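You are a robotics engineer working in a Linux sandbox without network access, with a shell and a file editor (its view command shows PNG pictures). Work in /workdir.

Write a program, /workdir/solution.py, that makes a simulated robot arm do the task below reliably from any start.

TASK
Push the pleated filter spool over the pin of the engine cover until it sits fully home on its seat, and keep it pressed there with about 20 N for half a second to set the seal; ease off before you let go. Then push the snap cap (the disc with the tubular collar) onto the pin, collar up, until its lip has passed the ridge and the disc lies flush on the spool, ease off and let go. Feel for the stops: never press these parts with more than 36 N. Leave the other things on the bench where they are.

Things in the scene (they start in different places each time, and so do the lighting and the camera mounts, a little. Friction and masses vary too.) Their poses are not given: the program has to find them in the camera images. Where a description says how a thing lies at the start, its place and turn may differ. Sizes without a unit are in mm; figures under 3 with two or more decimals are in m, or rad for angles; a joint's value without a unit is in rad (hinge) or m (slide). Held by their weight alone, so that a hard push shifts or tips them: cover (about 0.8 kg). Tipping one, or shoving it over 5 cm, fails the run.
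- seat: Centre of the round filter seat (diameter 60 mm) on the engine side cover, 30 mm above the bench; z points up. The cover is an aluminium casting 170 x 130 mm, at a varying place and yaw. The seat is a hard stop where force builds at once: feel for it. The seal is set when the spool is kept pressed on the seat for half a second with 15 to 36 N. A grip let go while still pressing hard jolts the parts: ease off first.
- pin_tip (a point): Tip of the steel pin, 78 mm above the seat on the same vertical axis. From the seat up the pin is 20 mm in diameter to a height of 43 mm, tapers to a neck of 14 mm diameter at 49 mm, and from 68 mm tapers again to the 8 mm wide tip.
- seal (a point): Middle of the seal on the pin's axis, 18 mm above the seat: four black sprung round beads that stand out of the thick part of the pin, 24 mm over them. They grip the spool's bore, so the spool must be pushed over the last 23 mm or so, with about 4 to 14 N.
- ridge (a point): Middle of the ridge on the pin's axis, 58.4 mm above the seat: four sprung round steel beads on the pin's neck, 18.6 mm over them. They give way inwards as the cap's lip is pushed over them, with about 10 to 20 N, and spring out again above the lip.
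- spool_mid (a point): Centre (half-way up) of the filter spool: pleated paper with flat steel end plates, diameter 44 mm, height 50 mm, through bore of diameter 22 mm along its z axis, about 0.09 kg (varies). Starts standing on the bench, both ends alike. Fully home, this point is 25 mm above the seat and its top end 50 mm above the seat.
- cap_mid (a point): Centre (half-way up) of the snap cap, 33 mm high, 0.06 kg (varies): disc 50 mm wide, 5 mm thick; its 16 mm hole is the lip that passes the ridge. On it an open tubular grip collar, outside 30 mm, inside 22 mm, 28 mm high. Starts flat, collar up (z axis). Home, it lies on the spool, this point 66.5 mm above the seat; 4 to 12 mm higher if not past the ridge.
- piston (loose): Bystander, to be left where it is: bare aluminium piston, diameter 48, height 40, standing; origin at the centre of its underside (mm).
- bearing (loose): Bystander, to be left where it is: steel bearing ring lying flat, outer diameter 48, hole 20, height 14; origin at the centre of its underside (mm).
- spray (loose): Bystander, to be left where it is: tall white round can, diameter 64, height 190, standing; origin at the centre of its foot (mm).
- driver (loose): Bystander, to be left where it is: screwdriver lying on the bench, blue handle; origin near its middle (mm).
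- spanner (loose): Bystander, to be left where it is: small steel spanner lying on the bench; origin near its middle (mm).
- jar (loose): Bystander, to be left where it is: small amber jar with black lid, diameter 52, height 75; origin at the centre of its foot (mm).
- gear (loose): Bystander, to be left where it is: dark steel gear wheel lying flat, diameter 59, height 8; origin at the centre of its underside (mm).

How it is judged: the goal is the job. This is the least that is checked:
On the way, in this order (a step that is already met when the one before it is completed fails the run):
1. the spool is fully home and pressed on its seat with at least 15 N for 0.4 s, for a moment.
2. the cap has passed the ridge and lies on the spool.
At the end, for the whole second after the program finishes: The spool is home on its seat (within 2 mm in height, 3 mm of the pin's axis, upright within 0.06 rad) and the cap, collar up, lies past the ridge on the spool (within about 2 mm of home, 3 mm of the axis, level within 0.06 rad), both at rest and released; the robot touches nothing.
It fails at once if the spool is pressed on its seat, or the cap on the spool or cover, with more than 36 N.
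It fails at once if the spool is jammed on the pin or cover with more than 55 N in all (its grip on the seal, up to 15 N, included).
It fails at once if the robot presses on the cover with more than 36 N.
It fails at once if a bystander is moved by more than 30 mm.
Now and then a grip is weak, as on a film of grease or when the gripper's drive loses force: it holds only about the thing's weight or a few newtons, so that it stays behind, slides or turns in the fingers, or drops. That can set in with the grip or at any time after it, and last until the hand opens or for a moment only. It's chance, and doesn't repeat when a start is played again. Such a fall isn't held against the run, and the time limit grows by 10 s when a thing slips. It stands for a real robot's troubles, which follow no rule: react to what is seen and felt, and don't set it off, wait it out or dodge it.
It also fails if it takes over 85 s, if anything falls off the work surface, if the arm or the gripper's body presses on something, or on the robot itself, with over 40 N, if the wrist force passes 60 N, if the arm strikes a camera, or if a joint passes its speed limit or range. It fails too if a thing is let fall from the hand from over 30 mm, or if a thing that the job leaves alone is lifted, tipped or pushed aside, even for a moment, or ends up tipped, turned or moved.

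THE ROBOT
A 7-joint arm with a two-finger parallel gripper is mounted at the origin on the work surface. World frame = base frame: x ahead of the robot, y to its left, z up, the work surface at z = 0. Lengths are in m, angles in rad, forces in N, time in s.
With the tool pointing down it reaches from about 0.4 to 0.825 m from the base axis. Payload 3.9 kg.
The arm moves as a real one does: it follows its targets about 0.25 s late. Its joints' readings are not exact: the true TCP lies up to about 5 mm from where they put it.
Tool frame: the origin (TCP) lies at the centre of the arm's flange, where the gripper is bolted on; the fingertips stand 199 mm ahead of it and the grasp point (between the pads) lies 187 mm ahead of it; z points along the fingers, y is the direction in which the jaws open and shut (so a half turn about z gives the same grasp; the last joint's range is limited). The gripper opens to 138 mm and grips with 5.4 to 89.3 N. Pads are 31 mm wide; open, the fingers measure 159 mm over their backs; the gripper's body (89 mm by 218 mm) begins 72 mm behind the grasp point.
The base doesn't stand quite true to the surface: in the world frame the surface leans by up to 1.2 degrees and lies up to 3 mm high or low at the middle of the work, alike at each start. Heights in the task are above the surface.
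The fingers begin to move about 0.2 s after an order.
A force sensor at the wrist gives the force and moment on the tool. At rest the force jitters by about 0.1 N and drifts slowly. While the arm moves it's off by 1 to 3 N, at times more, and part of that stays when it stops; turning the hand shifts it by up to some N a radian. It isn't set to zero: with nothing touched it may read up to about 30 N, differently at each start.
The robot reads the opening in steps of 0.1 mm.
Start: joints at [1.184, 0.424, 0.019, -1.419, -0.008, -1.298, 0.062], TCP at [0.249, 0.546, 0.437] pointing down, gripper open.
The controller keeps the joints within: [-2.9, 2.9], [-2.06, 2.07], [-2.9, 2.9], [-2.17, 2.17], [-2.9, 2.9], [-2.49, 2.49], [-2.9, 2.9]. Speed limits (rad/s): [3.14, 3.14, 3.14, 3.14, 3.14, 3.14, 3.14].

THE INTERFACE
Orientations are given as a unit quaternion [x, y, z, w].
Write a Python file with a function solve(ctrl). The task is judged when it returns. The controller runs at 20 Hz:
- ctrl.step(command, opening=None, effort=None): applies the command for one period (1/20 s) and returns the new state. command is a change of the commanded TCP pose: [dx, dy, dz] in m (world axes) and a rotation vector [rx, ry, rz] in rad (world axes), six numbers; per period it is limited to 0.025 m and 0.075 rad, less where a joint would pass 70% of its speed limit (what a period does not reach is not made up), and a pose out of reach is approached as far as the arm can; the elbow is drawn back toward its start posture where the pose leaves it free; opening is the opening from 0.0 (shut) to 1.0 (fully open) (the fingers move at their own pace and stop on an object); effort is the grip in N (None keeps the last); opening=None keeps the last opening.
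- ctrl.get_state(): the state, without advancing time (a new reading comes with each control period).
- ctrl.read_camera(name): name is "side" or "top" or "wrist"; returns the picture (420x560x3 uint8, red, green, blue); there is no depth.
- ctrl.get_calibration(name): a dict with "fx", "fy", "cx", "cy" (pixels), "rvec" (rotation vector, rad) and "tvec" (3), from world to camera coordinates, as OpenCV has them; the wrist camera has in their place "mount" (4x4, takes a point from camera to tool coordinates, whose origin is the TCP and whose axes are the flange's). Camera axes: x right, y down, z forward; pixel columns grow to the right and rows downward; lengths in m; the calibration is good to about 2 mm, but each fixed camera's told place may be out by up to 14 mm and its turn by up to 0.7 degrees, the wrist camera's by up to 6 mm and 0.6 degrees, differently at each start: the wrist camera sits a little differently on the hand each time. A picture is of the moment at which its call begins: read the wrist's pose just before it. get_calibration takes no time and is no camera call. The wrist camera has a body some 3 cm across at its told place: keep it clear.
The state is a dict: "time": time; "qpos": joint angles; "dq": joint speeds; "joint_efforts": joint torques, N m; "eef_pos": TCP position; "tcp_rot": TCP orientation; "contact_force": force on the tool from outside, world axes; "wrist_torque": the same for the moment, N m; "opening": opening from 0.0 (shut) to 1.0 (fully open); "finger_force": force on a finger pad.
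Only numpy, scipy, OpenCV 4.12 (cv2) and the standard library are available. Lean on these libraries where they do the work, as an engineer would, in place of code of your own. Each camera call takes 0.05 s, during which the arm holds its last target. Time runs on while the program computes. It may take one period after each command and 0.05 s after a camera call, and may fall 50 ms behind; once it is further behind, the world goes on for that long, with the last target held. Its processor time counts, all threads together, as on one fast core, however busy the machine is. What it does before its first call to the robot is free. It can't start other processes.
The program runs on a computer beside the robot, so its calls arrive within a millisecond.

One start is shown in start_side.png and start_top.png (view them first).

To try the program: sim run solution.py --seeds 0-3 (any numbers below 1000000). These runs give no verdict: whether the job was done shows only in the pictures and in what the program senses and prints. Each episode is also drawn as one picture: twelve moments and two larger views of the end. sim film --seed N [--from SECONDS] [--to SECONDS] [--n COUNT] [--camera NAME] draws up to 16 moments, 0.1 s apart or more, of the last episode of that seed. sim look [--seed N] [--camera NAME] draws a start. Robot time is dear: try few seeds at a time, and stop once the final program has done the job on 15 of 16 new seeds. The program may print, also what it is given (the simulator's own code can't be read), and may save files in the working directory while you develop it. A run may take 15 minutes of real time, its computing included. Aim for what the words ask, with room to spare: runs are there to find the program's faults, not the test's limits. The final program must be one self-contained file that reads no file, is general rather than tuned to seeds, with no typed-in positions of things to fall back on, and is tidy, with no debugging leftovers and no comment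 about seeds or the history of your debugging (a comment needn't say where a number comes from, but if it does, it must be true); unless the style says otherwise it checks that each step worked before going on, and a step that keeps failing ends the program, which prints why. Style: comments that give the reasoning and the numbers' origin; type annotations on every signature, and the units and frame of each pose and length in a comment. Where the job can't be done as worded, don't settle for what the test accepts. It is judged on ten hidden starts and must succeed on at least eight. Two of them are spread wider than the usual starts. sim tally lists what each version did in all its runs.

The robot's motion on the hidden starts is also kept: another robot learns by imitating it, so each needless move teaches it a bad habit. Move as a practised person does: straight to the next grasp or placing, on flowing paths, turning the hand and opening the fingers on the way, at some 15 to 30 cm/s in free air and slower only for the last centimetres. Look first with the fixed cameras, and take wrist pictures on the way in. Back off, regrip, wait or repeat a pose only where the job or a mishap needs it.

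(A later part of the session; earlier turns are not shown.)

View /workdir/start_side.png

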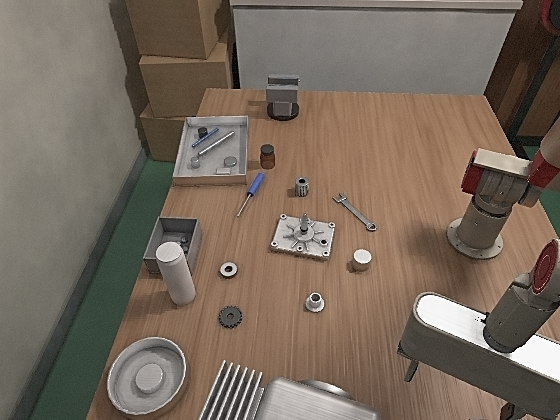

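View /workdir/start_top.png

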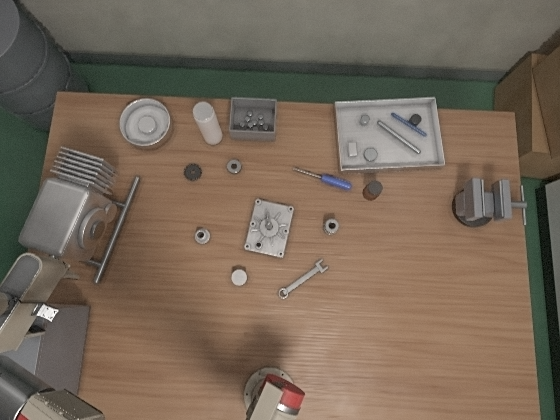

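```bash
cd /workdir; cat > p2.py <<'E'


# ---------------------------------------------------------------- the arm

CRUISE = 0.26  # m/s in free air
ACCELERATION = 0.7  # m/s^2
TURN_RATE = 1.0  # rad/s
GRIP_FORCE = 35.0


class Arm:
    """The controller in terms of the hand's target. Positions are in the world, in m."""

    def __init__(self, ctrl: Any) -> None:
        self.ctrl = ctrl
        self.read(ctrl.get_state())
        self.goal, self.goal_rotation = self.hand.copy(), self.rotation
        self.sent = self.hand.copy()
        self.lagged = np.array([self.hand, self.hand])
        self.offset = np.zeros(3)
        self.clock = self.time
        self.opening = FULL_OPENING
        self.forces: deque[Array] = deque(maxlen=6)

    def read(self, state: dict[str, Any]) -> None:
        self.time = float(state["time"])
        self.rotation = Rotation.from_quat(state["tcp_rot"])
        self.tool = make_pose(self.rotation, state["eef_pos"])
        self.hand = apply(self.tool, GRASP_POINT)
        self.force = np.array(state["contact_force"])
        self.gap = state["opening"] * FULL_OPENING
        self.squeeze = float(state["finger_force"])

    def periods_idle(self) -> int:
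        return round((self.ctrl.get_state()["time"] - self.clock) / PERIOD)

    def follow(self) -> None:
        self.lagged[0] += 0.3 * (self.sent - self.lagged[0])
        self.lagged[1] += 0.3 * (self.lagged[0] - self.lagged[1])

    @property
    def pending(self) -> Array:
        return self.sent - self.lagged[1]

    def step(self, goal: Array | None = None, rotation: Rotation | None = None, free: bool = True) -> None:
        for _ in range(self.periods_idle()):
            self.follow()
        if goal is not None:
            self.goal = goal.copy()
        turn = np.zeros(3) if rotation is None else limit((rotation * self.goal_rotation.inv()).as_rotvec(), 0.07)
        before = self.goal_rotation.apply(GRASP_POINT)
        self.goal_rotation = Rotation.from_rotvec(turn) * self.goal_rotation
        swing = self.goal_rotation.apply(GRASP_POINT) - before
        shift = limit(self.goal - self.offset - self.sent - swing, 0.024)
        self.sent += shift + swing
        self.read(self.ctrl.step(np.r_[shift, turn], opening=self.opening / FULL_OPENING, effort=GRIP_FORCE))
        self.clock = self.time
        self.follow()
        self.forces.append(self.force)
        if free:
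            trust = 0.12 / (1 + (np.linalg.norm(self.pending) / 0.008) ** 2)
            self.offset += trust * (self.hand - self.lagged[1] - self.offset)

    def picture(self) -> tuple[Array, Array, float]:
        self.read(self.ctrl.get_state())
        return self.ctrl.read_camera("wrist"), self.tool, self.gap


class Glide:
    def __init__(self, arm: Arm, target: Array, rotation: Rotation, rise: float, over: float, fall: float,
                 end_speed: float = 0.0) -> None:
        self.arm, self.target, self.rotation, self.end_speed = arm, target, rotation, end_speed
        first, last = arm.goal + UP * rise, target + UP * fall
        if rise > 0:
            second = np.r_[first[:2], max(over, first[2])]
        else:
            second = np.r_[(first[:2] + last[:2]) / 2, max(over, first[2])]
        third = np.r_[last[:2], max(over, last[2])]
        t = np.linspace(0, 1, 60)[:, None]
        curve = (1 - t) ** 3 * first + 3 * t * (1 - t) ** 2 * second + 3 * t**2 * (1 - t) * third + t**3 * last
        self.points = np.vstack([arm.goal, curve, target])
        self.stations = np.r_[0.0, np.cumsum(np.linalg.norm(np.diff(self.points, axis=0), axis=1) + 1e-9)]
        self.turning = (self.stations[1], self.stations[-2])

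    def __iter__(self) -> Iterator[float]:
        arm, length = self.arm, self.stations[-1]
        start_rotation, rotation = arm.goal_rotation, self.rotation
        angle = (rotation * start_rotation.inv()).magnitude()
        cruise = min(CRUISE, TURN_RATE * (self.turning[1] - self.turning[0]) / max(1.5 * angle, 1e-6))
        done, speed = 0.0, 0.0
        correction = np.zeros(3)
        while done < length:
            for _ in range(1 + min(arm.periods_idle(), 1)):
                left = max(length - done, 0.0)
                speed = min(speed + ACCELERATION * PERIOD, cruise, np.sqrt(self.end_speed**2 + 0.01**2 + 0.45 * left))
                done += speed * PERIOD
                correction += limit(0.3 * (self.target - self.points[-1] - correction), 0.003)
                rotation = Rotation.from_rotvec(0.2 * (self.rotation * rotation.inv()).as_rotvec()) * rotation
            u = np.clip((done - self.turning[0]) / (self.turning[1] - self.turning[0]), 0, 1)
            u = u * u * (3 - 2 * u)
            point = np.array([np.interp(done, self.stations, axis) for axis in self.points.T])
            arm.step(point + u * correction, Rotation.from_rotvec(u * (rotation * start_rotation.inv()).as_rotvec()) * start_rotation)
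            yield max(length - done, 0.0)


def heading(rotation: Rotation) -> float:
    x, y, _ = rotation.apply([1.0, 0.0, 0.0])
    return float(np.arctan2(y, x))


GRIP_HEIGHT = {SPOOL: 0.035, CAP: 0.021}
HOME = {SPOOL: 0.0, CAP: 0.050}
JAW_ROOM = 0.026


class Job:
    def __init__(self, ctrl: Any) -> None:
        self.ctrl = ctrl
        survey = self.survey()
        cover = survey.find_cover()
        self.feet = survey.find_parts((SPOOL, CAP))
        self.low, self.tall = survey.clearances()
        self.eye = Eye(ctrl.get_calibration("wrist"), cover)
        self.arm = Arm(ctrl)
        self.eye.calibrate(self.look())
        self.held = np.eye(4)

    def survey(self) -> Survey:
        views = []
        for name in ("top", "side"):
            c = self.ctrl.get_calibration(name)
            pose = np.linalg.inv(make_pose(Rotation.from_rotvec(c["rvec"]), c["tvec"]))
            views.append(View(self.ctrl.read_camera(name), intrinsics(c), pose))
        return Survey(*views)

    def look(self) -> WristView:
        return self.eye.view(*self.arm.picture())

    def upright(self, yaw: float) -> Rotation:
        return self.eye.lean * Rotation.from_rotvec(UP * yaw) * FLIP

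    def choose_yaw(self, place: Array, gap: float, on_bench: bool) -> float:
        radial = np.arctan2(place[1], place[0])
        now = heading(self.arm.goal_rotation)
        yaws = radial + np.radians(np.arange(-90, 91, 5))
        fingers = box((-PAD_HALF_WIDTH, 0.0, PAD_HALF_WIDTH), tuple(s * (gap / 2 + FINGER_THICKNESS) for s in (-1, 1)), (0.0,))
        body = np.vstack([box((-BODY_HALF_SIZE[0], BODY_HALF_SIZE[0]), tuple(np.linspace(-1, 1, 7) * BODY_HALF_SIZE[1]), (0.0,)), [[0.08, 0.0, 0.0]]])
        costs = []
        for yaw in yaws:
            cost = (yaw - radial) ** 2 + 0.5 * (yaw - now) ** 2
            for points, plan, wanted in ((fingers, self.low, 0.018 * on_bench), (body, self.tall, 0.040)):
                cells = (place[:2] + Rotation.from_rotvec(UP * yaw).apply(points)[:, :2] - PLAN_CORNER) / CELL
                cost += 300 * max(wanted - map_coordinates(plan, cells.T, order=1, mode="nearest").min(), 0.0)
            costs.append(cost)
        return float(yaws[np.argmin(costs)])

    def pick(self, shape: Shape, rise: float, over: float) -> None:
        arm, eye = self.arm, self.eye
        foot = self.feet[shape]
        gap = shape.grip_width + JAW_ROOM
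        yaw = self.choose_yaw(foot, gap, True)
        arm.opening = gap
        glide = Glide(arm, foot + UP * GRIP_HEIGHT[shape], self.upright(yaw), rise, over, 0.055)
        marks = [0.28, 0.17, 0.085, 0.035]
        information, weighted = np.zeros((3, 3)), np.zeros(3)
        for left in glide:
            if marks and left < marks[0]:
                marks = [m for m in marks if m < left - 0.02]
                view = self.look()
                if shape is SPOOL:
                    ok = eye.track_cover(view)
                seen, support = fit_part(view, shape, make_pose(eye.lean, foot), np.array([-0.008, 0.0, 0.008]), 0.01 if information.any() else 0.045, 0.003)
                dbg("pick", arm.time, left, support, seen[:3, 3] * 1e3, eye.cover[:3, 3] * 1e3, np.degrees(eye.angles))
                if support > 0.6:
                    ray = apply(seen, UP * shape.height) - view.pose[:3, 3]
                    along = np.outer(ray, ray) / (ray @ ray)
                    across = 0.0003 + 0.007 * np.linalg.norm(seen[:3, 3] - arm.hand)
                    weight = (np.eye(3) - along) / across**2 + along / (0.012**2 * (ray @ ray) + across**2)
                    information += weight
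                    weighted += weight @ seen[:3, 3]
                    foot = np.linalg.solve(information, weighted)
                    glide.target, glide.rotation = foot + eye.lean.apply(UP * GRIP_HEIGHT[shape]), self.upright(yaw)
        dbg("foot", foot * 1e3, "plane", apply(np.linalg.inv(eye.cover), foot)[2] * 1e3 + 30)
        if not information.any():
            raise Failure("not seen")
        while np.linalg.norm(arm.hand - glide.target) > 0.004:
            arm.step(glide.target)
        arm.opening = 0.0
        for _ in range(30):
            arm.step(glide.target, free=arm.squeeze < 1)
            if arm.squeeze > 0.8 * GRIP_FORCE:
                break
        dbg("grip", arm.time, arm.gap, arm.squeeze, (arm.hand - glide.target) * 1e3)
        self.held = np.linalg.inv(arm.tool) @ make_pose(eye.lean, foot)
        dbg("held", self.held[:3, 3] * 1e3)
        self.check_held(self.look(), shape)

    def check_held(self, view, shape):
        for tilt in (0.05, 0.002):
            seen, support = fit_part(view, shape, view.tool @ self.held, np.arange(-0.009, 0.0091, 0.003), 0.005, tilt)
            h = np.linalg.inv(view.tool) @ seen
            dbg("   inhand", self.arm.time, tilt, support, h[:3, 3] * 1e3, np.degrees(h[:2, 2]))
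        if support > 0.5:
            self.held[:2, 3] = apply(np.linalg.inv(view.tool), view.pose[:3, 3] + (apply(seen, UP * shape.height) - view.pose[:3, 3]) * 1)[:2] - self.held[:2, 2] * shape.height
            self.held[2, 3] = h[2, 3]

    def hand_for(self, height: float, rotation: Rotation) -> Array:
        return apply(self.eye.cover, UP * height) + rotation.apply(GRASP_POINT - self.held[:3, 3])

    def carry(self, shape: Shape) -> None:
        arm, eye = self.arm, self.eye
        yaw = self.choose_yaw(eye.cover[:3, 3], 0.0, False)
        hover = PIN_TIP + 0.015
        target = self.hand_for(hover, self.upright(yaw))
        glide = Glide(arm, target, self.upright(yaw), 0.03, target[2] + 0.045, 0.005, 0.04)
        marks = [glide.stations[-1] - 0.045, 0.15, 0.07, 0.015]
        for left in glide:
            if marks and left < marks[0]:
                marks = [m for m in marks if m < left - 0.02]
                view = self.look()
                self.check_held(view, shape)
                ok = eye.track_cover(view)
                dbg("carry", arm.time, left, ok and len(eye.sightings[-1][1]), eye.cover[:3, 3] * 1e3, np.degrees(eye.angles))
                glide.rotation = self.upright(yaw)
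                glide.target = self.hand_for(hover, glide.rotation)
        self.yaw = yaw

    def press(self, shape: Shape) -> None:
        arm, eye = self.arm, self.eye
        marks = [PIN_TIP + 0.012] + ([0.055, 0.018] if shape is SPOOL else [0.068])
        height = apply(np.linalg.inv(eye.cover), arm.goal - arm.goal_rotation.apply(GRASP_POINT - self.held[:3, 3]))[2]
        zero = None
        hold = 0
        for i in range(400):
            x, y, z = apply(np.linalg.inv(eye.cover) @ arm.tool, self.held[:3, 3])
            if z > PIN_TIP - 0.002 or (shape is SPOOL and z > 0.05):
                zero = np.mean(arm.forces, axis=0)
            f = arm.force - zero
            if marks and z < marks[0]:
                marks.pop(0)
                view = self.look()
                keep = self.held.copy(), eye.cover.copy()
                self.check_held(view, shape)
                ok = eye.track_cover(view)
                dbg("press", arm.time, ok and len(eye.sightings[-1][1]), eye.cover[:3, 3] * 1e3, np.degrees(eye.angles))
                if z < PIN_TIP:
                    self.held, eye.cover = keep
            left = height - HOME[shape]
            speed = np.clip(1.5 * (left - 0.005), 0.003, 0.05)
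            if shape is CAP and height < 0.064:
                speed = min(speed, 0.008)
            if height < PIN_TIP + 0.004 and z > PIN_TIP and np.hypot(x, y) > 0.002:
                speed = 0.0
            speed = min(speed, 0.0004 * (26 - f[2])) if f[2] > 18 else speed
            if f[2] > 24:
                hold += 1
            if hold > 14 or left < -0.012:
                break
            height -= speed * PERIOD
            dbg("  P", arm.time, np.array([x, y, z, height]) * 1e3, f, arm.gap * 1e3, arm.squeeze)
            arm.step(self.hand_for(height, self.upright(self.yaw)), self.upright(self.yaw), free=z > (0.05 if shape is SPOOL else PIN_TIP - 0.005))
        for i in range(40):
            f = arm.force - zero
            if f[2] < 4:
                break
            height += 0.004 * PERIOD
            dbg("  E", arm.time, np.array([apply(np.linalg.inv(eye.cover) @ arm.tool, self.held[:3, 3])[2], height]) * 1e3, f)
            arm.step(self.hand_for(height, self.upright(self.yaw)), free=False)
        arm.opening = shape.grip_width + JAW_ROOM
        while arm.gap < shape.grip_width + 0.004:
            arm.step(free=False)
        eye.start_afresh()

    def run(self) -> None:
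        self.pick(SPOOL, 0.0, 0.25)
        self.carry(SPOOL)
        self.press(SPOOL)
        self.pick(CAP, 0.045, 0.21)
        self.carry(CAP)
        self.press(CAP)
        for left in Glide(self.arm, self.arm.goal + UP * 0.08, self.arm.goal_rotation, 0.03, 0.0, 0.0):
            pass
        self.look()


def solve(ctrl: Any) -> None:
    cv2.setNumThreads(1)
    try:
        Job(ctrl).run()
    except Failure as reason:
        print(f"Stopped: {reason}")
E
cat > rec.py <<'E'


import pickle as _pk, time as _tm
_LOG=[]
def dbg(*a):
    np.set_printoptions(precision=2,suppress=True,linewidth=200)
    _LOG.append(a)
class _Rec:
    def __init__(s,c): s.c=c;s.steps=[];s.pics=[]
    def step(s,cmd,opening=None,effort=None):
        st=s.c.step(cmd,opening=opening,effort=effort);s.steps.append((np.array(cmd),opening,st));return st
    def get_state(s): return s.c.get_state()
    def get_calibration(s,n): return s.c.get_calibration(n)
    def read_camera(s,n):
        st=s.c.get_state();im=s.c.read_camera(n);s.pics.append((n,st,im));return im
_solve=solve
def solve(ctrl):
    r=_Rec(ctrl);cal={n:ctrl.get_calibration(n) for n in ('top','side','wrist')}
    try: _solve(r)
    finally:
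        tag='%08d'%(abs(cal['top']['tvec'][1])*1e8)
        print('tag',tag)
        _pk.dump((cal,r.steps,r.pics,_LOG),open(f'/workdir/d/run_{tag}.pkl','wb'))
E
cat > show.py <<'E'
import pickle,sys,numpy as np,glob
np.set_printoptions(precision=2,suppress=True,linewidth=200)
cal,steps,pics,log=pickle.load(open(glob.glob(f'/workdir/d/run_{sys.argv[1]}*.pkl')[0],'rb'))
for a in log:
    if len(sys.argv)>2 and a[0].strip() in sys.argv[2].split(','): continue
    print(*['%.3f'%x if isinstance(x,float) else x for x in a])
E
cat p1.py p2.py rec.py > dev.py; sim run dev.py --seeds 0; python3 show.py ''
```

```text
seed 0: ran (32.5 s, 0.25 s of it while the program computed)
  peaks (forces smoothed over 0.04 s; joint_speed as a share of its limit): {'wrist_N': 28.41, 'joint_speed': 0.19}
  printed:
    tag 57546582
seed 0 drawn, picture: /workdir/pics/film_28_0.png
1 run
pick 2.800 0.268 0.927 [ 597.42 -110.16   -7.32] [472.23  12.81  26.84] [-0.43 -0.03  0.17  0.03 -0.  ]
pick 3.200 0.164 0.935 [ 597.36 -106.34   -2.55] [472.23  12.81  26.84] [-0.43 -0.03  0.17  0.03 -0.  ]
pick 3.550 0.082 0.874 [ 598.12 -105.69    0.41] [472.23  12.81  26.84] [-0.43 -0.03  0.17  0.03 -0.  ]
pick 3.850 0.033 0.857 [ 597.87 -106.06    0.49] [472.23  12.81  26.84] [-0.43 -0.03  0.17  0.03 -0.  ]
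foot [ 597.53 -106.08   -1.06] plane 1.154
grip 4.850 0.043 35.153 [-0.01 -0.96 -1.27]
held [ -0.1   -1.16 220.72]
   inhand 4.850 0.050 0.000 [ -0.1   -1.16 220.72] [0.03 0.38]
   inhand 4.850 0.002 0.000 [ -0.1   -1.16 220.72] [0.03 0.38]
   inhand 5.200 0.050 0.000 [ -0.1   -1.16 220.72] [0.03 0.38]
   inhand 5.200 0.002 0.000 [ -0.1   -1.16 220.72] [0.03 0.38]
carry 5.200 0.236 False [472.23  12.81  26.84] [-0.43 -0.03  0.17  0.03 -0.  ]
   inhand 5.550 0.050 0.000 [ -0.1   -1.16 220.72] [0.03 0.38]
   inhand 5.550 0.002 0.000 [ -0.1   -1.16 220.72] [0.03 0.38]
carry 5.550 0.145 False [472.23  12.81  26.84] [-0.43 -0.03  0.17  0.03 -0.  ]
   inhand 5.900 0.050 0.000 [ -0.1   -1.16 220.72] [0.03 0.38]
   inhand 5.900 0.002 0.000 [ -0.1   -1.16 220.72] [0.03 0.38]
carry 5.900 0.067 False [472.23  12.81  26.84] [-0.43 -0.03  0.17  0.03 -0.  ]
   inhand 6.300 0.050 0.000 [ -0.1   -1.16 220.72] [0.03 0.38]
   inhand 6.300 0.002 0.000 [ -0.1   -1.16 220.72] [0.03 0.38]
carry 6.300 0.012 4 [473.37  10.15  27.14] [-0.89 -0.29 -0.55  0.06 -0.25]
  P 6.500 [  7.96  -0.82 110.41  90.44] [-0.42 -0.1  -0.21] 42.911 34.991
  P 6.550 [  5.37  -0.14 106.72  87.94] [-0.05 -0.18 -1.1 ] 42.911 34.990
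  P 6.600 [  3.64  -0.03 104.05  85.44] [ 0.03 -0.11 -0.06] 42.911 34.990
  P 6.650 [  3.17   0.1  101.8   82.94] [1.24 0.   0.06] 42.911 34.991
  P 6.700 [ 2.9  -0.08 99.63 80.44] [1.13 0.13 0.99] 42.911 34.990
  P 6.750 [ 2.88 -0.46 96.87 80.44] [ 0.37 -0.31  0.4 ] 42.911 34.991
  P 6.800 [ 2.49 -0.59 93.76 80.44] [-0.42 -0.28 -0.15] 42.911 34.991
  P 6.850 [ 2.03 -0.38 90.69 80.44] [0.58 0.19 0.08] 42.911 34.990
   inhand 6.900 0.050 0.000 [ -0.1   -1.16 220.72] [0.03 0.38]
   inhand 6.900 0.002 0.000 [ -0.1   -1.16 220.72] [0.03 0.38]
press 6.900 4 [473.81   9.81  27.15] [-1.02 -0.61 -0.7   0.2  -0.18]
  P 6.900 [ 1.7  -0.38 87.98 77.94] [-0.48  0.03  0.55] 42.911 34.990
  P 7.000 [ 1.2   0.03 84.38 75.44] [-0.21  0.14 -0.53] 42.911 34.991
  P 7.050 [ 1.14  0.19 83.22 72.94] [ 0.01 -0.16  0.02] 42.911 34.991
  P 7.100 [ 1.27  0.15 81.98 70.44] [0.16 0.41 0.39] 42.911 34.990
  P 7.150 [ 1.26 -0.09 80.43 67.94] [0.09 0.2  0.57] 42.911 34.990
  P 7.200 [ 1.14 -0.19 78.56 65.44] [-0.02  0.13 -0.21] 42.911 34.991
  P 7.250 [ 1.02 -0.15 76.48 62.94] [ 0.05  0.03 -0.84] 42.911 34.991
  P 7.300 [ 0.9  -0.05 74.25 60.44] [ 0.05 -0.49 -0.42] 42.911 34.990
  P 7.350 [ 0.74  0.08 71.9  57.94] [ 0.34 -0.37  0.21] 42.911 34.991
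  P 7.400 [ 0.61  0.23 69.49 55.44] [-0.12  0.05  0.42] 42.911 34.991
  P 7.450 [ 0.5   0.38 67.04 52.94] [-0.1   0.26 -0.24] 42.911 34.991
  P 7.500 [ 0.41  0.53 64.58 50.44] [0.02 0.43 0.25] 42.911 34.991
  P 7.550 [ 0.46  0.46 62.1  47.94] [ 0.43  0.36 -0.24] 42.911 34.991
  P 7.600 [ 0.55  0.27 59.61 45.44] [ 0.05  0.06 -0.54] 42.911 34.991
  P 7.650 [ 0.47  0.15 57.12 42.94] [-0.67  0.12  0.12] 42.911 34.989
   inhand 7.700 0.050 0.000 [ -0.1   -1.16 220.72] [0.03 0.38]
   inhand 7.700 0.002 0.000 [ -0.1   -1.16 220.72] [0.03 0.38]
press 7.700 4 [474.06   9.77  27.14] [-1.08 -0.7  -0.73  0.31 -0.13]
  P 7.700 [ 0.39  0.01 54.58 40.44] [-0.39  0.66 -0.18] 42.911 34.989
  P 7.800 [ 0.41 -0.14 49.62 37.94] [-0.12  0.73  0.18] 42.911 34.990
  P 7.850 [ 0.42 -0.22 47.5  35.47] [-0.02  0.28  0.6 ] 42.911 34.990
  P 7.900 [ 0.49 -0.21 45.57 33.18] [-0.37  0.86  0.99] 42.911 34.990
  P 7.950 [ 0.51 -0.17 43.53 31.07] [-0.85  0.66  1.39] 42.911 34.988
  P 8.000 [ 0.09  0.01 41.48 29.11] [-1.69  0.62  0.98] 42.911 34.988
  P 8.050 [-0.14  0.26 39.07 27.31] [-0.91  1.24 -0.09] 42.911 34.989
  P 8.100 [-0.17  0.43 36.87 25.63] [-0.78  0.68  0.81] 42.911 34.988
  P 8.150 [-0.17  0.39 34.72 24.09] [-1.66  0.3   0.62] 42.911 34.988
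  P 8.200 [-0.19  0.27 32.6  22.65] [-1.74  1.    0.83] 42.911 34.987
  P 8.250 [-0.16  0.26 30.63 21.33] [-1.4   0.29  0.78] 42.911 34.988
  P 8.300 [-0.03  0.26 28.8  20.11] [-1.07  0.52  0.91] 42.911 34.988
  P 8.350 [ 0.06  0.2  27.06 18.97] [-1.75  0.02  1.18] 42.911 34.987
  P 8.400 [ 0.19  0.12 25.44 17.92] [-1.47  0.69  1.13] 42.911 34.987
  P 8.450 [ 0.33  0.04 23.95 16.96] [-1.68  0.76  0.94] 42.911 34.988
  P 8.500 [ 0.44 -0.03 22.55 16.06] [-0.95  0.96  0.67] 42.911 34.988
  P 8.550 [ 0.48 -0.09 21.29 15.23] [-1.22  1.02  1.83] 42.911 34.987
  P 8.600 [ 0.49 -0.03 20.39 14.46] [-1.84  0.89  4.53] 42.911 34.986
  P 8.650 [ 0.44  0.26 19.46 13.75] [-2.22  0.16  5.45] 42.911 34.987
  P 8.700 [ 0.23  0.47 18.51 13.1 ] [-2.61  0.29  6.65] 42.911 34.987
   inhand 8.750 0.050 0.000 [ -0.1   -1.16 220.72] [0.03 0.38]
   inhand 8.750 0.002 0.000 [ -0.1   -1.16 220.72] [0.03 0.38]
press 8.750 3 [474.86   8.95  27.4 ] [-1.44 -0.74 -1.15  0.65  0.08]
  P 8.750 [-0.04  0.54 17.41 12.49] [-2.12  0.77  5.96] 42.911 34.989
  P 8.850 [ 0.01  0.45 15.41 11.93] [-2.63  0.98  4.7 ] 42.911 34.989
  P 8.900 [ 0.03  0.36 14.63 11.41] [-2.37  0.6   4.43] 42.911 34.988
  P 8.950 [ 0.05  0.32 13.93 10.93] [-3.05  0.35  4.44] 42.911 34.988
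  P 9.000 [ 0.05  0.3  13.25 10.48] [-2.51  0.1   5.37] 42.911 34.989
  P 9.050 [ 0.03  0.34 12.62 10.07] [-2.85 -0.05  4.25] 42.911 34.989
  P 9.100 [ 0.04  0.33 12.05  9.69] [-2.86  0.24  4.51] 42.911 34.989
  P 9.150 [ 0.06  0.31 11.53  9.34] [-2.44  0.48  4.54] 42.911 34.990
  P 9.200 [ 0.11  0.3  11.06  9.01] [-2.5   0.18  4.56] 42.911 34.990
  P 9.250 [ 0.16  0.29 10.62  8.71] [-2.54  0.35  4.39] 42.911 34.989
  P 9.300 [ 0.19  0.3  10.21  8.43] [-2.41  0.28  5.14] 42.911 34.989
  P 9.350 [0.2  0.31 9.8  8.18] [-2.12  0.43  5.  ] 42.911 34.989
  P 9.400 [0.21 0.32 9.48 7.94] [-2.65  0.42  5.69] 42.911 34.990
  P 9.450 [0.24 0.33 9.14 7.72] [-2.43  0.3   4.33] 42.911 34.989
  P 9.500 [0.25 0.34 8.81 7.51] [-2.45  0.28  4.88] 42.911 34.990
  P 9.550 [0.28 0.35 8.59 7.33] [-2.37  0.22  5.32] 42.911 34.990
  P 9.600 [0.29 0.36 8.26 7.15] [-2.03 -0.01  4.68] 42.911 34.990
  P 9.650 [0.27 0.36 7.98 6.99] [-2.28 -0.11  4.76] 42.911 34.990
  P 9.700 [0.28 0.36 7.79 6.84] [-2.33  0.03  4.8 ] 42.911 34.990
  P 9.750 [0.31 0.35 7.58 6.69] [-2.33 -0.16  4.73] 42.911 34.990
  P 9.800 [0.32 0.36 7.45 6.54] [-2.44 -0.05  4.22] 42.911 34.990
  P 9.850 [0.32 0.34 7.2  6.39] [-2.24  0.11  5.18] 42.911 34.991
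  P 9.900 [0.32 0.34 7.04 6.24] [-2.53  0.15  5.19] 42.911 34.990
  P 9.950 [0.32 0.33 6.88 6.09] [-2.41  0.08  5.09] 42.911 34.990
  P 10.000 [0.32 0.34 6.73 5.94] [-2.32  0.01  4.37] 42.911 34.990
  P 10.050 [0.34 0.34 6.59 5.79] [-2.6   0.18  5.39] 42.911 34.990
  P 10.100 [0.38 0.31 6.51 5.64] [-2.28  0.44  5.24] 42.911 34.988
  P 10.150 [0.4  0.25 6.27 5.49] [-2.21  0.87  4.94] 42.911 34.990
  P 10.200 [0.4  0.25 6.19 5.34] [-2.27  0.62  4.91] 42.911 34.990
  P 10.250 [0.4  0.23 5.99 5.19] [-2.42  0.57  5.27] 42.911 34.990
  P 10.300 [0.39 0.21 5.82 5.04] [-1.98  0.28  4.81] 42.911 34.990
  P 10.350 [0.4  0.21 5.74 4.89] [-2.18  0.34  5.52] 42.911 34.990
  P 10.400 [0.41 0.22 5.63 4.74] [-2.09  0.59  5.18] 42.911 34.989
  P 10.450 [0.39 0.18 5.36 4.59] [-1.97  0.7   4.53] 42.911 34.990
  P 10.500 [0.39 0.16 5.23 4.44] [-1.88  0.65  3.87] 42.911 34.989
  P 10.550 [0.4  0.16 5.12 4.29] [-2.08  0.87  5.26] 42.911 34.990
  P 10.600 [0.41 0.15 5.02 4.14] [-1.84  0.55  4.5 ] 42.911 34.989
  P 10.650 [0.42 0.14 4.89 3.99] [-1.96  0.8   5.66] 42.911 34.990
  P 10.700 [0.42 0.12 4.73 3.84] [-1.61  0.46  4.33] 42.911 34.990
  P 10.750 [0.42 0.1  4.52 3.69] [-2.15  0.94  5.08] 42.911 34.989
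  P 10.800 [0.41 0.1  4.42 3.54] [-2.18  0.4   4.52] 42.911 34.991
  P 10.850 [0.43 0.1  4.28 3.39] [-2.16  0.84  5.37] 42.911 34.989
  P 10.900 [0.42 0.09 4.15 3.24] [-1.82  0.78  5.39] 42.911 34.991
  P 10.950 [0.4  0.06 3.91 3.09] [-1.83  0.89  4.63] 42.911 34.989
  P 11.000 [ 0.45 -0.    3.8   2.94] [-1.81  1.49  3.97] 42.911 34.989
  P 11.050 [ 0.64 -0.09  3.68  2.79] [-1.52  1.66  4.95] 42.911 34.989
  P 11.100 [ 0.87 -0.19  3.62  2.64] [-1.79  1.1   3.81] 42.911 34.989
  P 11.150 [ 0.99 -0.27  3.48  2.49] [-2.    1.74  5.35] 42.911 34.989
  P 11.200 [ 1.08 -0.37  3.33  2.34] [-1.81  1.86  4.01] 42.911 34.990
  P 11.250 [ 1.15 -0.48  3.12  2.19] [-1.61  1.77  4.58] 42.911 34.989
  P 11.300 [ 1.23 -0.53  3.07  2.04] [-1.79  1.67  4.07] 42.911 34.989
  P 11.350 [ 1.27 -0.62  2.86  1.89] [-1.72  1.88  4.83] 42.911 34.989
  P 11.400 [ 1.3  -0.7   2.71  1.74] [-1.46  1.83  4.05] 42.911 34.990
  P 11.450 [ 1.31 -0.76  2.56  1.59] [-1.31  1.88  4.12] 42.911 34.990
  P 11.500 [ 1.33 -0.79  2.44  1.44] [-1.36  2.16  4.85] 42.911 34.990
  P 11.550 [ 1.31 -0.81  2.26  1.29] [-1.06  1.59  4.56] 42.911 34.989
  P 11.600 [ 1.26 -0.78  2.06  1.14] [-1.05  1.13  3.94] 42.911 34.990
  P 11.650 [ 1.22 -0.76  1.89  0.99] [-0.85  1.08  4.83] 42.911 34.991
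  P 11.700 [ 1.18 -0.74  1.73  0.84] [-0.88  0.79  4.8 ] 42.911 34.990
  P 11.750 [ 1.16 -0.73  1.59  0.69] [-0.56  0.44  4.3 ] 42.911 34.990
  P 11.800 [ 1.13 -0.7   1.4   0.54] [-0.48  0.68  4.71] 42.911 34.991
  P 11.850 [ 1.08 -0.69  1.24  0.39] [-0.58  0.36  4.84] 42.911 34.990
  P 11.900 [ 1.06 -0.67  1.09  0.24] [-0.19  0.29  4.65] 42.911 34.991
  P 11.950 [ 1.05 -0.66  1.    0.09] [0.11 0.25 4.64] 42.911 34.991
  P 12.000 [ 1.03 -0.62  0.8  -0.06] [-0.1   0.17  4.55] 42.911 34.991
  P 12.050 [ 1.02 -0.62  0.67 -0.21] [-0.35  0.23  4.24] 42.911 34.991
  P 12.100 [ 1.   -0.61  0.47 -0.36] [-0.19  0.2   4.65] 42.911 34.991
  P 12.150 [ 0.99 -0.61  0.33 -0.51] [0.13 0.26 4.57] 42.911 34.991
  P 12.200 [ 0.99 -0.61  0.17 -0.66] [-0.03  0.23  4.78] 42.911 34.991
  P 12.250 [ 0.99 -0.59  0.09 -0.81] [-0.09  0.51  4.43] 42.911 34.991
  P 12.300 [ 0.95 -0.6  -0.14 -0.96] [-0.31  0.53  4.69] 42.911 34.991
  P 12.350 [ 0.96 -0.6  -0.23 -1.11] [-0.1   0.53  4.12] 42.911 34.992
  P 12.400 [ 0.96 -0.6  -0.41 -1.26] [-0.42  0.54  4.56] 42.911 34.991
  P 12.450 [ 0.95 -0.61 -0.59 -1.41] [-0.38  0.58  5.01] 42.911 34.991
  P 12.500 [ 0.96 -0.6  -0.64 -1.56] [-0.24  0.58  5.97] 42.911 34.991
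  P 12.550 [ 0.99 -0.59 -0.71 -1.71] [-0.35  0.6   6.79] 42.911 34.989
  P 12.600 [ 1.   -0.58 -0.74 -1.86] [-0.4   0.61  7.72] 42.911 34.989
  P 12.650 [ 1.01 -0.57 -0.76 -2.01] [-0.71  0.64  8.75] 42.911 34.988
  P 12.700 [ 1.03 -0.57 -0.78 -2.16] [-0.91  0.63  9.62] 42.911 34.988
  P 12.750 [ 1.06 -0.54 -0.82 -2.31] [-1.17  0.61 10.52] 42.911 34.987
  P 12.800 [ 1.08 -0.54 -0.84 -2.46] [-1.22  0.79 11.38] 42.911 34.986
  P 12.850 [ 1.08 -0.53 -0.86 -2.61] [-1.48  0.73 12.4 ] 42.911 34.986
  P 12.900 [ 1.1  -0.52 -0.87 -2.76] [-1.62  0.81 13.39] 42.911 34.986
  P 12.950 [ 1.12 -0.52 -0.89 -2.91] [-1.86  0.64 14.24] 42.911 34.984
  P 13.000 [ 1.14 -0.51 -0.92 -3.06] [-1.9   0.61 15.15] 42.911 34.984
  P 13.050 [ 1.16 -0.5  -0.94 -3.21] [-2.1   0.62 16.13] 42.911 34.983
  P 13.100 [ 1.18 -0.49 -0.96 -3.36] [-2.27  0.75 16.89] 42.911 34.982
  P 13.150 [ 1.18 -0.49 -0.98 -3.51] [-2.41  0.65 17.97] 42.911 34.982
  P 13.200 [ 1.21 -0.47 -0.99 -3.65] [-2.72  0.76 19.04] 42.911 34.980
  P 13.250 [ 1.21 -0.48 -1.01 -3.77] [-3.    0.73 19.93] 42.911 34.981
  P 13.300 [ 1.22 -0.47 -1.02 -3.88] [-3.23  0.64 20.72] 42.911 34.981
  P 13.350 [ 1.24 -0.47 -1.05 -3.96] [-3.48  0.72 21.88] 42.911 34.980
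  P 13.400 [ 1.25 -0.47 -1.06 -4.02] [-3.79  0.75 22.7 ] 42.911 34.980
  P 13.450 [ 1.26 -0.46 -1.08 -4.07] [-4.06  0.87 23.59] 42.911 34.980
  P 13.500 [ 1.27 -0.47 -1.09 -4.11] [-4.12  0.82 23.92] 42.911 34.980
  P 13.550 [ 1.29 -0.46 -1.11 -4.14] [-4.29  0.86 24.74] 42.911 34.979
  P 13.600 [ 1.3  -0.45 -1.11 -4.15] [-4.46  0.8  25.29] 42.911 34.979
  P 13.650 [ 1.31 -0.45 -1.11 -4.16] [-4.53  0.86 25.7 ] 42.911 34.979
  P 13.700 [ 1.3  -0.45 -1.12 -4.16] [-4.54  0.79 26.05] 42.911 34.979
  P 13.750 [ 1.31 -0.45 -1.13 -4.15] [-4.72  0.77 26.34] 42.911 34.979
  P 13.800 [ 1.31 -0.45 -1.13 -4.14] [-4.75  0.71 26.52] 42.911 34.980
  P 13.850 [ 1.31 -0.45 -1.14 -4.13] [-4.64  0.69 26.5 ] 42.911 34.978
  P 13.900 [ 1.33 -0.44 -1.15 -4.12] [-4.72  0.67 26.66] 42.911 34.980
  P 13.950 [ 1.33 -0.45 -1.14 -4.1 ] [-4.81  0.74 26.68] 42.911 34.979
  P 14.000 [ 1.33 -0.43 -1.14 -4.09] [-4.67  0.7  26.64] 42.911 34.979
  P 14.050 [ 1.33 -0.44 -1.15 -4.08] [-4.8   0.68 26.59] 42.911 34.979
  P 14.100 [ 1.33 -0.44 -1.14 -4.06] [-4.79  0.65 26.77] 42.911 34.979
  P 14.150 [ 1.34 -0.44 -1.14 -4.05] [-4.82  1.04 26.78] 42.911 34.979
  P 14.200 [ 1.33 -0.44 -1.15 -4.03] [-4.74  0.95 26.79] 42.911 34.979
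  E 14.250 [-1.15 -3.83] [-4.85  0.93 26.95]
  E 14.300 [-1.15 -3.63] [-4.81  0.99 26.96]
  E 14.350 [-1.14 -3.43] [-4.86  0.91 27.02]
  E 14.400 [-1.15 -3.23] [-4.8   0.91 26.92]
  E 14.450 [-1.15 -3.03] [-4.93  0.9  27.03]
  E 14.500 [-1.15 -2.83] [-4.89  0.98 27.  ]
  E 14.550 [-1.15 -2.63] [-4.92  0.92 27.02]
  E 14.600 [-1.15 -2.43] [-4.85  1.   27.05]
  E 14.650 [-1.15 -2.23] [-4.9   0.88 26.97]
  E 14.700 [-1.15 -2.03] [-4.84  0.84 27.08]
  E 14.750 [-1.15 -1.83] [-4.93  0.86 27.01]
  E 14.800 [-1.15 -1.63] [-4.9   0.86 26.95]
  E 14.850 [-1.15 -1.43] [-4.87  0.83 27.02]
  E 14.900 [-1.15 -1.23] [-4.94  0.86 27.  ]
  E 14.950 [-1.15 -1.03] [-4.91  0.89 26.92]
  E 15.000 [-1.15 -0.83] [-4.66  0.83 26.51]
  E 15.050 [-1.14 -0.63] [-4.2   0.79 26.35]
  E 15.100 [-1.14 -0.43] [-3.86  0.94 26.07]
  E 15.150 [-1.13 -0.23] [-3.77  0.84 25.57]
  E 15.200 [-1.14 -0.03] [-3.35  0.7  25.29]
  E 15.250 [-1.12  0.17] [-2.94  0.82 25.05]
  E 15.300 [-1.12  0.37] [-2.6   0.7  24.61]
  E 15.350 [-1.11  0.57] [-2.29  0.61 24.31]
  E 15.400 [-1.11  0.77] [-2.01  0.67 23.96]
  E 15.450 [-1.1   0.97] [-1.6   0.75 23.65]
  E 15.500 [-1.1   1.17] [-1.32  0.56 23.26]
  E 15.550 [-1.1   1.37] [-1.08  0.47 22.84]
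  E 15.600 [-1.09  1.57] [-0.67  0.4  22.67]
  E 15.650 [-1.09  1.77] [-0.2   0.66 22.08]
  E 15.700 [-1.05  1.97] [ 0.15  0.81 19.81]
  E 15.750 [-1.04  2.17] [ 0.35  0.7  18.91]
  E 15.800 [-1.03  2.37] [ 0.23  0.75 17.96]
  E 15.850 [-1.02  2.57] [ 0.21  0.68 17.2 ]
  E 15.900 [-1.01  2.77] [ 0.28  0.6  16.3 ]
  E 15.950 [-0.99  2.97] [ 0.27  0.67 15.5 ]
  E 16.000 [-0.99  3.17] [ 0.3   0.55 14.71]
  E 16.050 [-0.97  3.37] [ 0.22  0.44 13.8 ]
  E 16.100 [-0.96  3.57] [ 0.42  0.56 13.08]
  E 16.150 [-0.94  3.77] [ 0.28  0.49 12.11]
  E 16.200 [-0.94  3.97] [ 0.3   0.44 11.25]
pick 17.300 0.272 0.984 [544.25 243.03  -7.79] [473.81   9.81  27.15] [-1.44 -0.74 -1.15  0.65  0.08]
pick 17.700 0.168 0.906 [543.95 243.44  -8.07] [473.81   9.81  27.15] [-1.44 -0.74 -1.15  0.65  0.08]
pick 18.050 0.084 0.978 [543.06 243.22  -8.53] [473.81   9.81  27.15] [-1.44 -0.74 -1.15  0.65  0.08]
pick 18.350 0.034 0.841 [542.4  243.13  -7.12] [473.81   9.81  27.15] [-1.44 -0.74 -1.15  0.65  0.08]
foot [543.   243.15  -7.47] plane -1.201
grip 19.450 0.029 35.026 [0.72 0.59 1.63]
held [ -1.01  -0.18 209.63]
   inhand 19.450 0.050 0.000 [ -1.01  -0.18 209.63] [0.22 0.36]
   inhand 19.450 0.002 0.000 [ -1.01  -0.18 209.63] [0.22 0.36]
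   inhand 19.800 0.050 0.000 [ -1.01  -0.18 209.63] [0.22 0.36]
   inhand 19.800 0.002 0.000 [ -1.01  -0.18 209.63] [0.22 0.36]
carry 19.800 0.302 False [473.81   9.81  27.15] [-1.44 -0.74 -1.15  0.65  0.08]
   inhand 20.400 0.050 0.000 [ -1.01  -0.18 209.63] [0.22 0.36]
   inhand 20.400 0.002 0.000 [ -1.01  -0.18 209.63] [0.22 0.36]
carry 20.400 0.146 False [473.81   9.81  27.15] [-1.44 -0.74 -1.15  0.65  0.08]
   inhand 20.750 0.050 0.000 [ -1.01  -0.18 209.63] [0.22 0.36]
   inhand 20.750 0.002 0.000 [ -1.01  -0.18 209.63] [0.22 0.36]
carry 20.750 0.067 False [473.81   9.81  27.15] [-1.44 -0.74 -1.15  0.65  0.08]
   inhand 21.150 0.050 0.000 [ -1.01  -0.18 209.63] [0.22 0.36]
   inhand 21.150 0.002 0.000 [ -1.01  -0.18 209.63] [0.22 0.36]
carry 21.150 0.012 4 [476.37   7.71  27.55] [-1.46 -0.76 -1.13  0.64  0.08]
  P 21.350 [ -3.26   8.21 108.13  90.43] [-0.05 -0.08  0.22] 28.930 34.908
  P 21.400 [ -2.26   5.8  106.25  87.93] [-0.05  0.49 -0.36] 28.930 34.908
  P 21.450 [ -1.35   4.06 104.15  85.46] [-0.44 -0.13  0.17] 28.930 34.908
  P 21.500 [ -0.71   2.95 101.36  83.17] [ 0.2   0.13 -0.45] 28.930 34.909
  P 21.550 [-0.34  1.96 98.4  81.06] [-0.41  0.42  0.16] 28.930 34.908
  P 21.600 [ 0.06  1.1  95.4  79.1 ] [ 0.42  0.07 -0.07] 28.930 34.908
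  P 21.650 [ 0.3   0.45 92.41 77.3 ] [ 0.02  0.54 -0.09] 28.930 34.909
   inhand 21.700 0.050 0.000 [ -1.01  -0.18 209.63] [0.22 0.36]
   inhand 21.700 0.002 0.000 [ -1.01  -0.18 209.63] [0.22 0.36]
press 21.700 4 [476.45   7.71  27.35] [-1.46 -0.76 -1.13  0.66  0.06]
  P 21.700 [ 0.49 -0.15 89.56 75.62] [-0.14 -0.46  0.03] 28.930 34.908
  P 21.800 [ 0.71 -1.17 84.6  74.08] [0.36 0.11 0.02] 28.930 34.908
  P 21.850 [ 0.75 -1.54 82.54 72.65] [ 0.63 -0.61  0.61] 28.930 34.908
  P 21.900 [ 0.72 -1.3  80.73 71.32] [-0.2  -0.24  0.3 ] 28.930 34.908
  P 21.950 [ 0.61 -0.82 78.97 70.1 ] [ 0.08  0.36 -0.04] 28.930 34.908
  P 22.000 [ 0.41 -0.5  77.28 68.97] [-0.39  0.3   0.09] 28.930 34.908
  P 22.050 [ 0.26 -0.26 75.67 67.92] [-0.28  0.01 -0.05] 28.930 34.908
  P 22.100 [ 0.17 -0.03 74.18 66.95] [-0.05 -0.39  0.2 ] 28.930 34.908
  P 22.150 [ 0.08  0.14 72.78 66.05] [ 0.04  0.02 -0.69] 28.930 34.908
  P 22.200 [ 0.03  0.26 71.48 65.22] [-0.08  0.09 -0.75] 28.930 34.908
  P 22.250 [-0.03  0.34 70.26 64.46] [-0.56 -0.06 -0.23] 28.930 34.908
  P 22.300 [-0.05  0.41 69.15 63.75] [ 0.13  0.36 -0.34] 28.930 34.907
  P 22.350 [-0.08  0.45 68.1  63.35] [-0.12  0.4  -0.41] 28.930 34.908
   inhand 22.400 0.050 0.000 [ -1.01  -0.18 209.63] [0.22 0.36]
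   inhand 22.400 0.002 0.000 [ -1.01  -0.18 209.63] [0.22 0.36]
press 22.400 4 [476.04   7.9   27.3 ] [-1.42 -0.75 -1.03  0.54  0.08]
  P 22.400 [-0.1   0.47 67.14 62.95] [-0.19  0.41 -0.26] 28.930 34.908
  P 22.500 [-0.13  0.5  65.48 62.55] [-0.08  0.03 -0.19] 28.930 34.908
  P 22.550 [-0.15  0.5  64.87 62.15] [-0.05 -0.09 -0.6 ] 28.930 34.908
  P 22.600 [-0.12  0.51 64.38 61.75] [-0.34 -0.   -0.11] 28.930 34.908
  P 22.650 [-0.08  0.49 63.93 61.35] [-0.21 -0.22 -0.25] 28.930 34.908
  P 22.700 [-0.07  0.48 63.5  60.95] [ 0.04 -0.06 -0.34] 28.930 34.908
  P 22.750 [-0.06  0.48 63.08 60.55] [ 0.07 -0.03 -0.38] 28.930 34.908
  P 22.800 [-0.08  0.49 62.67 60.15] [ 0.16 -0.06 -0.45] 28.930 34.908
  P 22.850 [-0.14  0.58 62.25 59.76] [ 0.25  0.28 -0.36] 28.930 34.908
  P 22.900 [-0.15  0.58 61.85 59.41] [0.02 0.29 0.11] 28.930 34.907
  P 22.950 [-0.08  0.48 61.51 59.08] [-0.29 -0.16  0.78] 28.930 34.907
  P 23.000 [-0.03  0.41 61.23 58.77] [-0.53 -0.68  2.11] 28.930 34.908
  P 23.050 [ 0.01  0.4  61.01 58.49] [-0.95 -0.82  3.89] 28.930 34.911
  P 23.100 [ 0.04  0.4  60.82 58.23] [-1.14 -0.61  5.41] 28.930 34.913
  P 23.150 [ 0.07  0.41 60.63 57.98] [-1.44 -0.62  6.85] 28.930 34.916
  P 23.200 [ 0.11  0.45 60.41 57.76] [-1.97 -0.48  7.47] 28.930 34.917
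  P 23.250 [ 0.16  0.51 60.13 57.55] [-1.64 -0.54  7.66] 28.930 34.916
  P 23.300 [ 0.2   0.55 59.86 57.36] [-1.53 -0.47  7.38] 28.930 34.916
  P 23.350 [ 0.17  0.56 59.52 57.18] [-1.25 -0.48  6.46] 28.930 34.914
  P 23.400 [ 0.12  0.54 59.16 57.02] [-1.27 -0.73  5.71] 28.930 34.913
  P 23.450 [ 0.08  0.52 58.8  56.87] [-1.31 -0.71  5.06] 28.930 34.912
  P 23.500 [ 0.02  0.5  58.44 56.72] [-1.03 -0.48  4.26] 28.930 34.910
  P 23.550 [-0.03  0.5  58.04 56.57] [-0.49 -0.95  3.44] 28.930 34.908
  P 23.600 [-0.08  0.5  57.67 56.42] [-0.21 -1.34  2.81] 28.930 34.907
  P 23.650 [-0.11  0.52 57.38 56.27] [-0.63 -1.7   2.38] 28.930 34.907
  P 23.700 [-0.15  0.52 57.13 56.12] [-0.78 -1.71  2.49] 28.930 34.905
  P 23.750 [-0.17  0.54 56.94 55.97] [-0.6  -1.67  2.74] 28.930 34.907
  P 23.800 [-0.19  0.55 56.74 55.82] [-0.15 -1.78  2.13] 28.930 34.905
  P 23.850 [-0.2   0.57 56.57 55.67] [-0.09 -1.83  1.8 ] 28.930 34.905
  P 23.900 [-0.22  0.56 56.42 55.52] [-0.18 -1.74  1.82] 28.930 34.905
  P 23.950 [-0.22  0.55 56.29 55.37] [-0.06 -1.74  1.82] 28.930 34.903
  P 24.000 [-0.21  0.55 56.15 55.22] [-0.48 -1.78  1.9 ] 28.930 34.905
  P 24.050 [-0.21  0.56 56.06 55.07] [-0.39 -1.58  1.64] 28.930 34.905
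  P 24.100 [-0.22  0.56 55.88 54.92] [-0.22 -1.72  1.41] 28.930 34.904
  P 24.150 [-0.21  0.56 55.76 54.77] [-0.23 -1.67  1.8 ] 28.930 34.904
  P 24.200 [-0.22  0.56 55.61 54.62] [-0.11 -1.78  1.74] 28.930 34.905
  P 24.250 [-0.23  0.55 55.46 54.47] [ 0.07 -1.7   1.87] 28.930 34.905
  P 24.300 [-0.22  0.56 55.31 54.32] [-0.08 -1.82  2.08] 28.930 34.905
  P 24.350 [-0.22  0.55 55.2  54.17] [-0.06 -1.89  1.96] 28.930 34.904
  P 24.400 [-0.21  0.57 55.03 54.02] [-0.1  -1.9   1.66] 28.930 34.906
  P 24.450 [-0.21  0.55 54.88 53.87] [-0.34 -2.05  1.9 ] 28.930 34.905
  P 24.500 [-0.22  0.56 54.72 53.72] [-0.36 -1.98  1.6 ] 28.930 34.905
  P 24.550 [-0.21  0.54 54.56 53.57] [-0.22 -1.68  1.7 ] 28.930 34.906
  P 24.600 [-0.22  0.55 54.41 53.42] [-0.3  -1.54  1.94] 28.930 34.905
  P 24.650 [-0.21  0.55 54.24 53.27] [-0.47 -1.5   1.58] 28.930 34.905
  P 24.700 [-0.23  0.54 54.08 53.12] [-0.55 -1.5   1.23] 28.930 34.905
  P 24.750 [-0.23  0.54 53.9  52.97] [-0.67 -1.57  0.98] 28.930 34.905
  P 24.800 [-0.24  0.53 53.73 52.82] [-0.52 -1.27  1.02] 28.930 34.906
  P 24.850 [-0.25  0.53 53.55 52.67] [-0.28 -1.59  0.37] 28.930 34.904
  P 24.900 [-0.26  0.54 53.37 52.52] [-0.34 -1.49  0.01] 28.930 34.904
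  P 24.950 [-0.26  0.53 53.2  52.37] [-0.19 -1.54 -0.22] 28.930 34.904
  P 25.000 [-0.28  0.53 53.03 52.22] [-0.18 -1.71 -0.66] 28.930 34.904
  P 25.050 [-0.28  0.54 52.89 52.07] [ 0.03 -1.66 -0.71] 28.930 34.904
  P 25.100 [-0.3   0.53 52.72 51.92] [-0.1  -1.61 -1.08] 28.930 34.904
  P 25.150 [-0.31  0.53 52.56 51.77] [ 0.07 -1.75 -1.65] 28.930 34.902
  P 25.200 [-0.31  0.53 52.42 51.62] [ 0.12 -1.61 -1.44] 28.930 34.904
  P 25.250 [-0.33  0.52 52.24 51.47] [ 0.28 -1.95 -1.86] 28.930 34.903
  P 25.300 [-0.34  0.52 52.09 51.32] [ 0.12 -1.72 -2.31] 28.930 34.903
  P 25.350 [-0.37  0.54 51.93 51.17] [-0.1  -1.52 -2.71] 28.930 34.903
  P 25.400 [-0.44  0.6  51.77 51.02] [ 0.25 -1.36 -2.65] 28.930 34.903
  P 25.450 [-0.48  0.64 51.62 50.87] [ 0.32 -1.28 -3.15] 28.930 34.903
  P 25.500 [-0.5   0.65 51.47 50.72] [ 0.36 -1.27 -3.28] 28.930 34.903
  P 25.550 [-0.5   0.66 51.34 50.57] [ 0.21 -1.47 -3.18] 28.930 34.903
  P 25.600 [-0.51  0.67 51.21 50.42] [ 0.33 -1.57 -3.57] 28.930 34.903
  P 25.650 [-0.49  0.64 51.08 50.27] [ 0.24 -1.25 -3.6 ] 28.930 34.904
  P 25.700 [-0.45  0.61 50.97 50.12] [ 0.   -1.27 -3.14] 28.930 34.904
  P 25.750 [-0.41  0.59 50.88 49.97] [-0.06 -1.16 -2.68] 28.930 34.905
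  P 25.800 [-0.41  0.59 50.81 49.82] [-0.24 -1.09 -2.45] 28.930 34.905
  P 25.850 [-0.39  0.59 50.72 49.67] [-0.25 -1.1  -2.  ] 28.930 34.906
  P 25.900 [-0.37  0.61 50.63 49.52] [-0.43 -0.84 -1.68] 28.930 34.907
  P 25.950 [-0.36  0.62 50.52 49.37] [-0.41 -0.82 -1.08] 28.930 34.906
  P 26.000 [-0.34  0.65 50.4  49.22] [-0.6  -0.76 -0.72] 28.930 34.908
  P 26.050 [-0.3   0.68 50.31 49.07] [-0.74 -0.66  0.03] 28.930 34.905
  P 26.100 [-0.23  0.68 50.24 48.92] [-0.78 -0.62  0.89] 28.930 34.904
  P 26.150 [-0.15  0.7  50.13 48.77] [-0.69 -0.75  0.91] 28.930 34.905
  P 26.200 [-0.08  0.68 50.04 48.62] [-1.1  -0.74  1.63] 28.930 34.906
  P 26.250 [-0.04  0.68 49.95 48.47] [-1.13 -0.57  2.71] 28.930 34.913
  P 26.300 [-0.02  0.69 49.91 48.32] [-1.41 -0.39  3.86] 28.930 34.918
  P 26.350 [ 0.    0.67 49.88 48.17] [-1.79 -0.4   5.61] 28.930 34.923
  P 26.400 [ 0.01  0.67 49.87 48.02] [-2.25 -0.29  7.28] 28.930 34.927
  P 26.450 [ 0.01  0.66 49.85 47.87] [-2.54 -0.2   8.36] 28.930 34.929
  P 26.500 [ 0.03  0.66 49.84 47.72] [-2.83 -0.1   9.43] 28.930 34.931
  P 26.550 [ 0.04  0.66 49.83 47.57] [-3.03 -0.12 10.18] 28.930 34.933
  P 26.600 [ 0.04  0.66 49.82 47.42] [-3.37 -0.03 11.24] 28.930 34.935
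  P 26.650 [ 0.05  0.67 49.81 47.27] [-3.51  0.06 12.12] 28.930 34.937
  P 26.700 [ 0.06  0.67 49.8  47.12] [-3.77  0.21 13.02] 28.930 34.939
  P 26.750 [ 0.06  0.67 49.79 46.97] [-3.99  0.17 13.95] 28.930 34.940
  P 26.800 [ 0.08  0.67 49.78 46.82] [-4.26  0.16 14.87] 28.930 34.943
  P 26.850 [ 0.08  0.67 49.77 46.67] [-4.62  0.34 15.84] 28.930 34.944
  P 26.900 [ 0.09  0.68 49.76 46.52] [-4.79  0.27 16.76] 28.930 34.946
  P 26.950 [ 0.1   0.68 49.75 46.37] [-4.99  0.37 17.65] 28.930 34.948
  P 27.000 [ 0.1   0.69 49.74 46.22] [-5.28  0.58 18.67] 28.930 34.950
  P 27.050 [ 0.12  0.7  49.74 46.09] [-5.47  0.55 19.53] 28.930 34.952
  P 27.100 [ 0.12  0.7  49.72 45.98] [-5.54  0.68 20.41] 28.930 34.954
  P 27.150 [ 0.13  0.71 49.71 45.89] [-5.79  0.69 21.32] 28.930 34.956
  P 27.200 [ 0.14  0.71 49.7  45.81] [-6.13  0.74 22.24] 28.930 34.957
  P 27.250 [ 0.15  0.71 49.7  45.75] [-6.16  0.82 22.94] 28.930 34.959
  P 27.300 [ 0.16  0.72 49.69 45.7 ] [-6.32  0.93 23.65] 28.930 34.960
  P 27.350 [ 0.16  0.72 49.68 45.67] [-6.5   0.91 24.28] 28.930 34.961
  P 27.400 [ 0.17  0.74 49.68 45.65] [-6.61  0.9  24.9 ] 28.930 34.963
  P 27.450 [ 0.17  0.73 49.67 45.64] [-6.78  0.92 25.38] 28.930 34.964
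  P 27.500 [ 0.17  0.74 49.67 45.63] [-6.82  1.03 25.73] 28.930 34.965
  P 27.550 [ 0.18  0.73 49.66 45.63] [-6.97  0.98 26.01] 28.930 34.965
  P 27.600 [ 0.18  0.74 49.67 45.64] [-6.99  0.93 26.25] 28.930 34.966
  P 27.650 [ 0.18  0.74 49.67 45.64] [-7.04  0.95 26.42] 28.930 34.967
  P 27.700 [ 0.18  0.74 49.66 45.65] [-7.08  0.92 26.55] 28.930 34.967
  P 27.750 [ 0.18  0.75 49.66 45.67] [-7.15  0.94 26.71] 28.930 34.967
  P 27.800 [ 0.18  0.74 49.66 45.69] [-7.14  0.99 26.84] 28.930 34.967
  P 27.850 [ 0.18  0.74 49.66 45.7 ] [-7.28  0.98 26.91] 28.930 34.967
  P 27.900 [ 0.19  0.74 49.66 45.72] [-7.26  0.92 27.03] 28.930 34.968
  P 27.950 [ 0.19  0.75 49.66 45.75] [-7.22  0.89 27.17] 28.930 34.968
  P 28.000 [ 0.18  0.75 49.65 45.77] [-7.31  0.99 27.2 ] 28.930 34.968
  E 28.050 [49.66 45.97] [-7.36  0.96 27.31]
  E 28.100 [49.66 46.17] [-7.29  0.95 27.35]
  E 28.150 [49.66 46.37] [-7.32  0.94 27.23]
  E 28.200 [49.65 46.57] [-7.46  0.99 27.34]
  E 28.250 [49.65 46.77] [-7.45  0.95 27.39]
  E 28.300 [49.65 46.97] [-7.5   1.06 27.55]
  E 28.350 [49.65 47.17] [-7.54  0.93 27.55]
  E 28.400 [49.65 47.37] [-7.54  0.99 27.66]
  E 28.450 [49.65 47.57] [-7.6   1.04 27.67]
  E 28.500 [49.65 47.77] [-7.59  0.9  27.67]
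  E 28.550 [49.65 47.97] [-7.54  1.01 27.68]
  E 28.600 [49.65 48.17] [-7.51  1.02 27.76]
  E 28.650 [49.65 48.37] [-7.5   0.89 27.84]
  E 28.700 [49.64 48.57] [-7.6   0.98 27.88]
  E 28.750 [49.65 48.77] [-7.73  1.   27.86]
  E 28.800 [49.65 48.97] [-7.61  1.01 27.94]
  E 28.850 [49.65 49.17] [-7.37  0.99 27.55]
  E 28.900 [49.65 49.37] [-7.09  0.91 27.35]
  E 28.950 [49.65 49.57] [-6.73  1.04 27.08]
  E 29.000 [49.65 49.77] [-6.33  0.93 26.77]
  E 29.050 [49.66 49.97] [-6.27  1.03 26.41]
  E 29.100 [49.65 50.17] [-5.89  0.98 26.28]
  E 29.150 [49.66 50.37] [-5.56  0.77 25.75]
  E 29.200 [49.66 50.57] [-5.32  0.73 25.49]
  E 29.250 [49.66 50.77] [-5.16  0.89 25.14]
  E 29.300 [49.66 50.97] [-4.73  0.83 24.76]
  E 29.350 [49.67 51.17] [-4.38  0.88 24.71]
  E 29.400 [49.66 51.37] [-4.14  0.76 24.23]
  E 29.450 [49.69 51.57] [-3.59  0.67 21.92]
  E 29.500 [49.7  51.77] [-3.18  0.71 21.04]
  E 29.550 [49.71 51.97] [-2.8   0.54 19.67]
  E 29.600 [49.72 52.17] [-2.44  0.47 18.71]
  E 29.650 [49.73 52.37] [-1.97  0.52 17.66]
  E 29.700 [49.74 52.57] [-1.51  0.48 16.67]
  E 29.750 [49.75 52.77] [-1.13  0.65 15.88]
  E 29.800 [49.76 52.97] [-0.9   0.58 14.97]
  E 29.850 [49.77 53.17] [-0.33  0.68 13.88]
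  E 29.900 [49.78 53.37] [-0.07  0.53 12.84]
  E 29.950 [49.79 53.57] [-0.03  0.43 12.19]
  E 30.000 [49.8  53.77] [ 0.    0.35 11.45]
```

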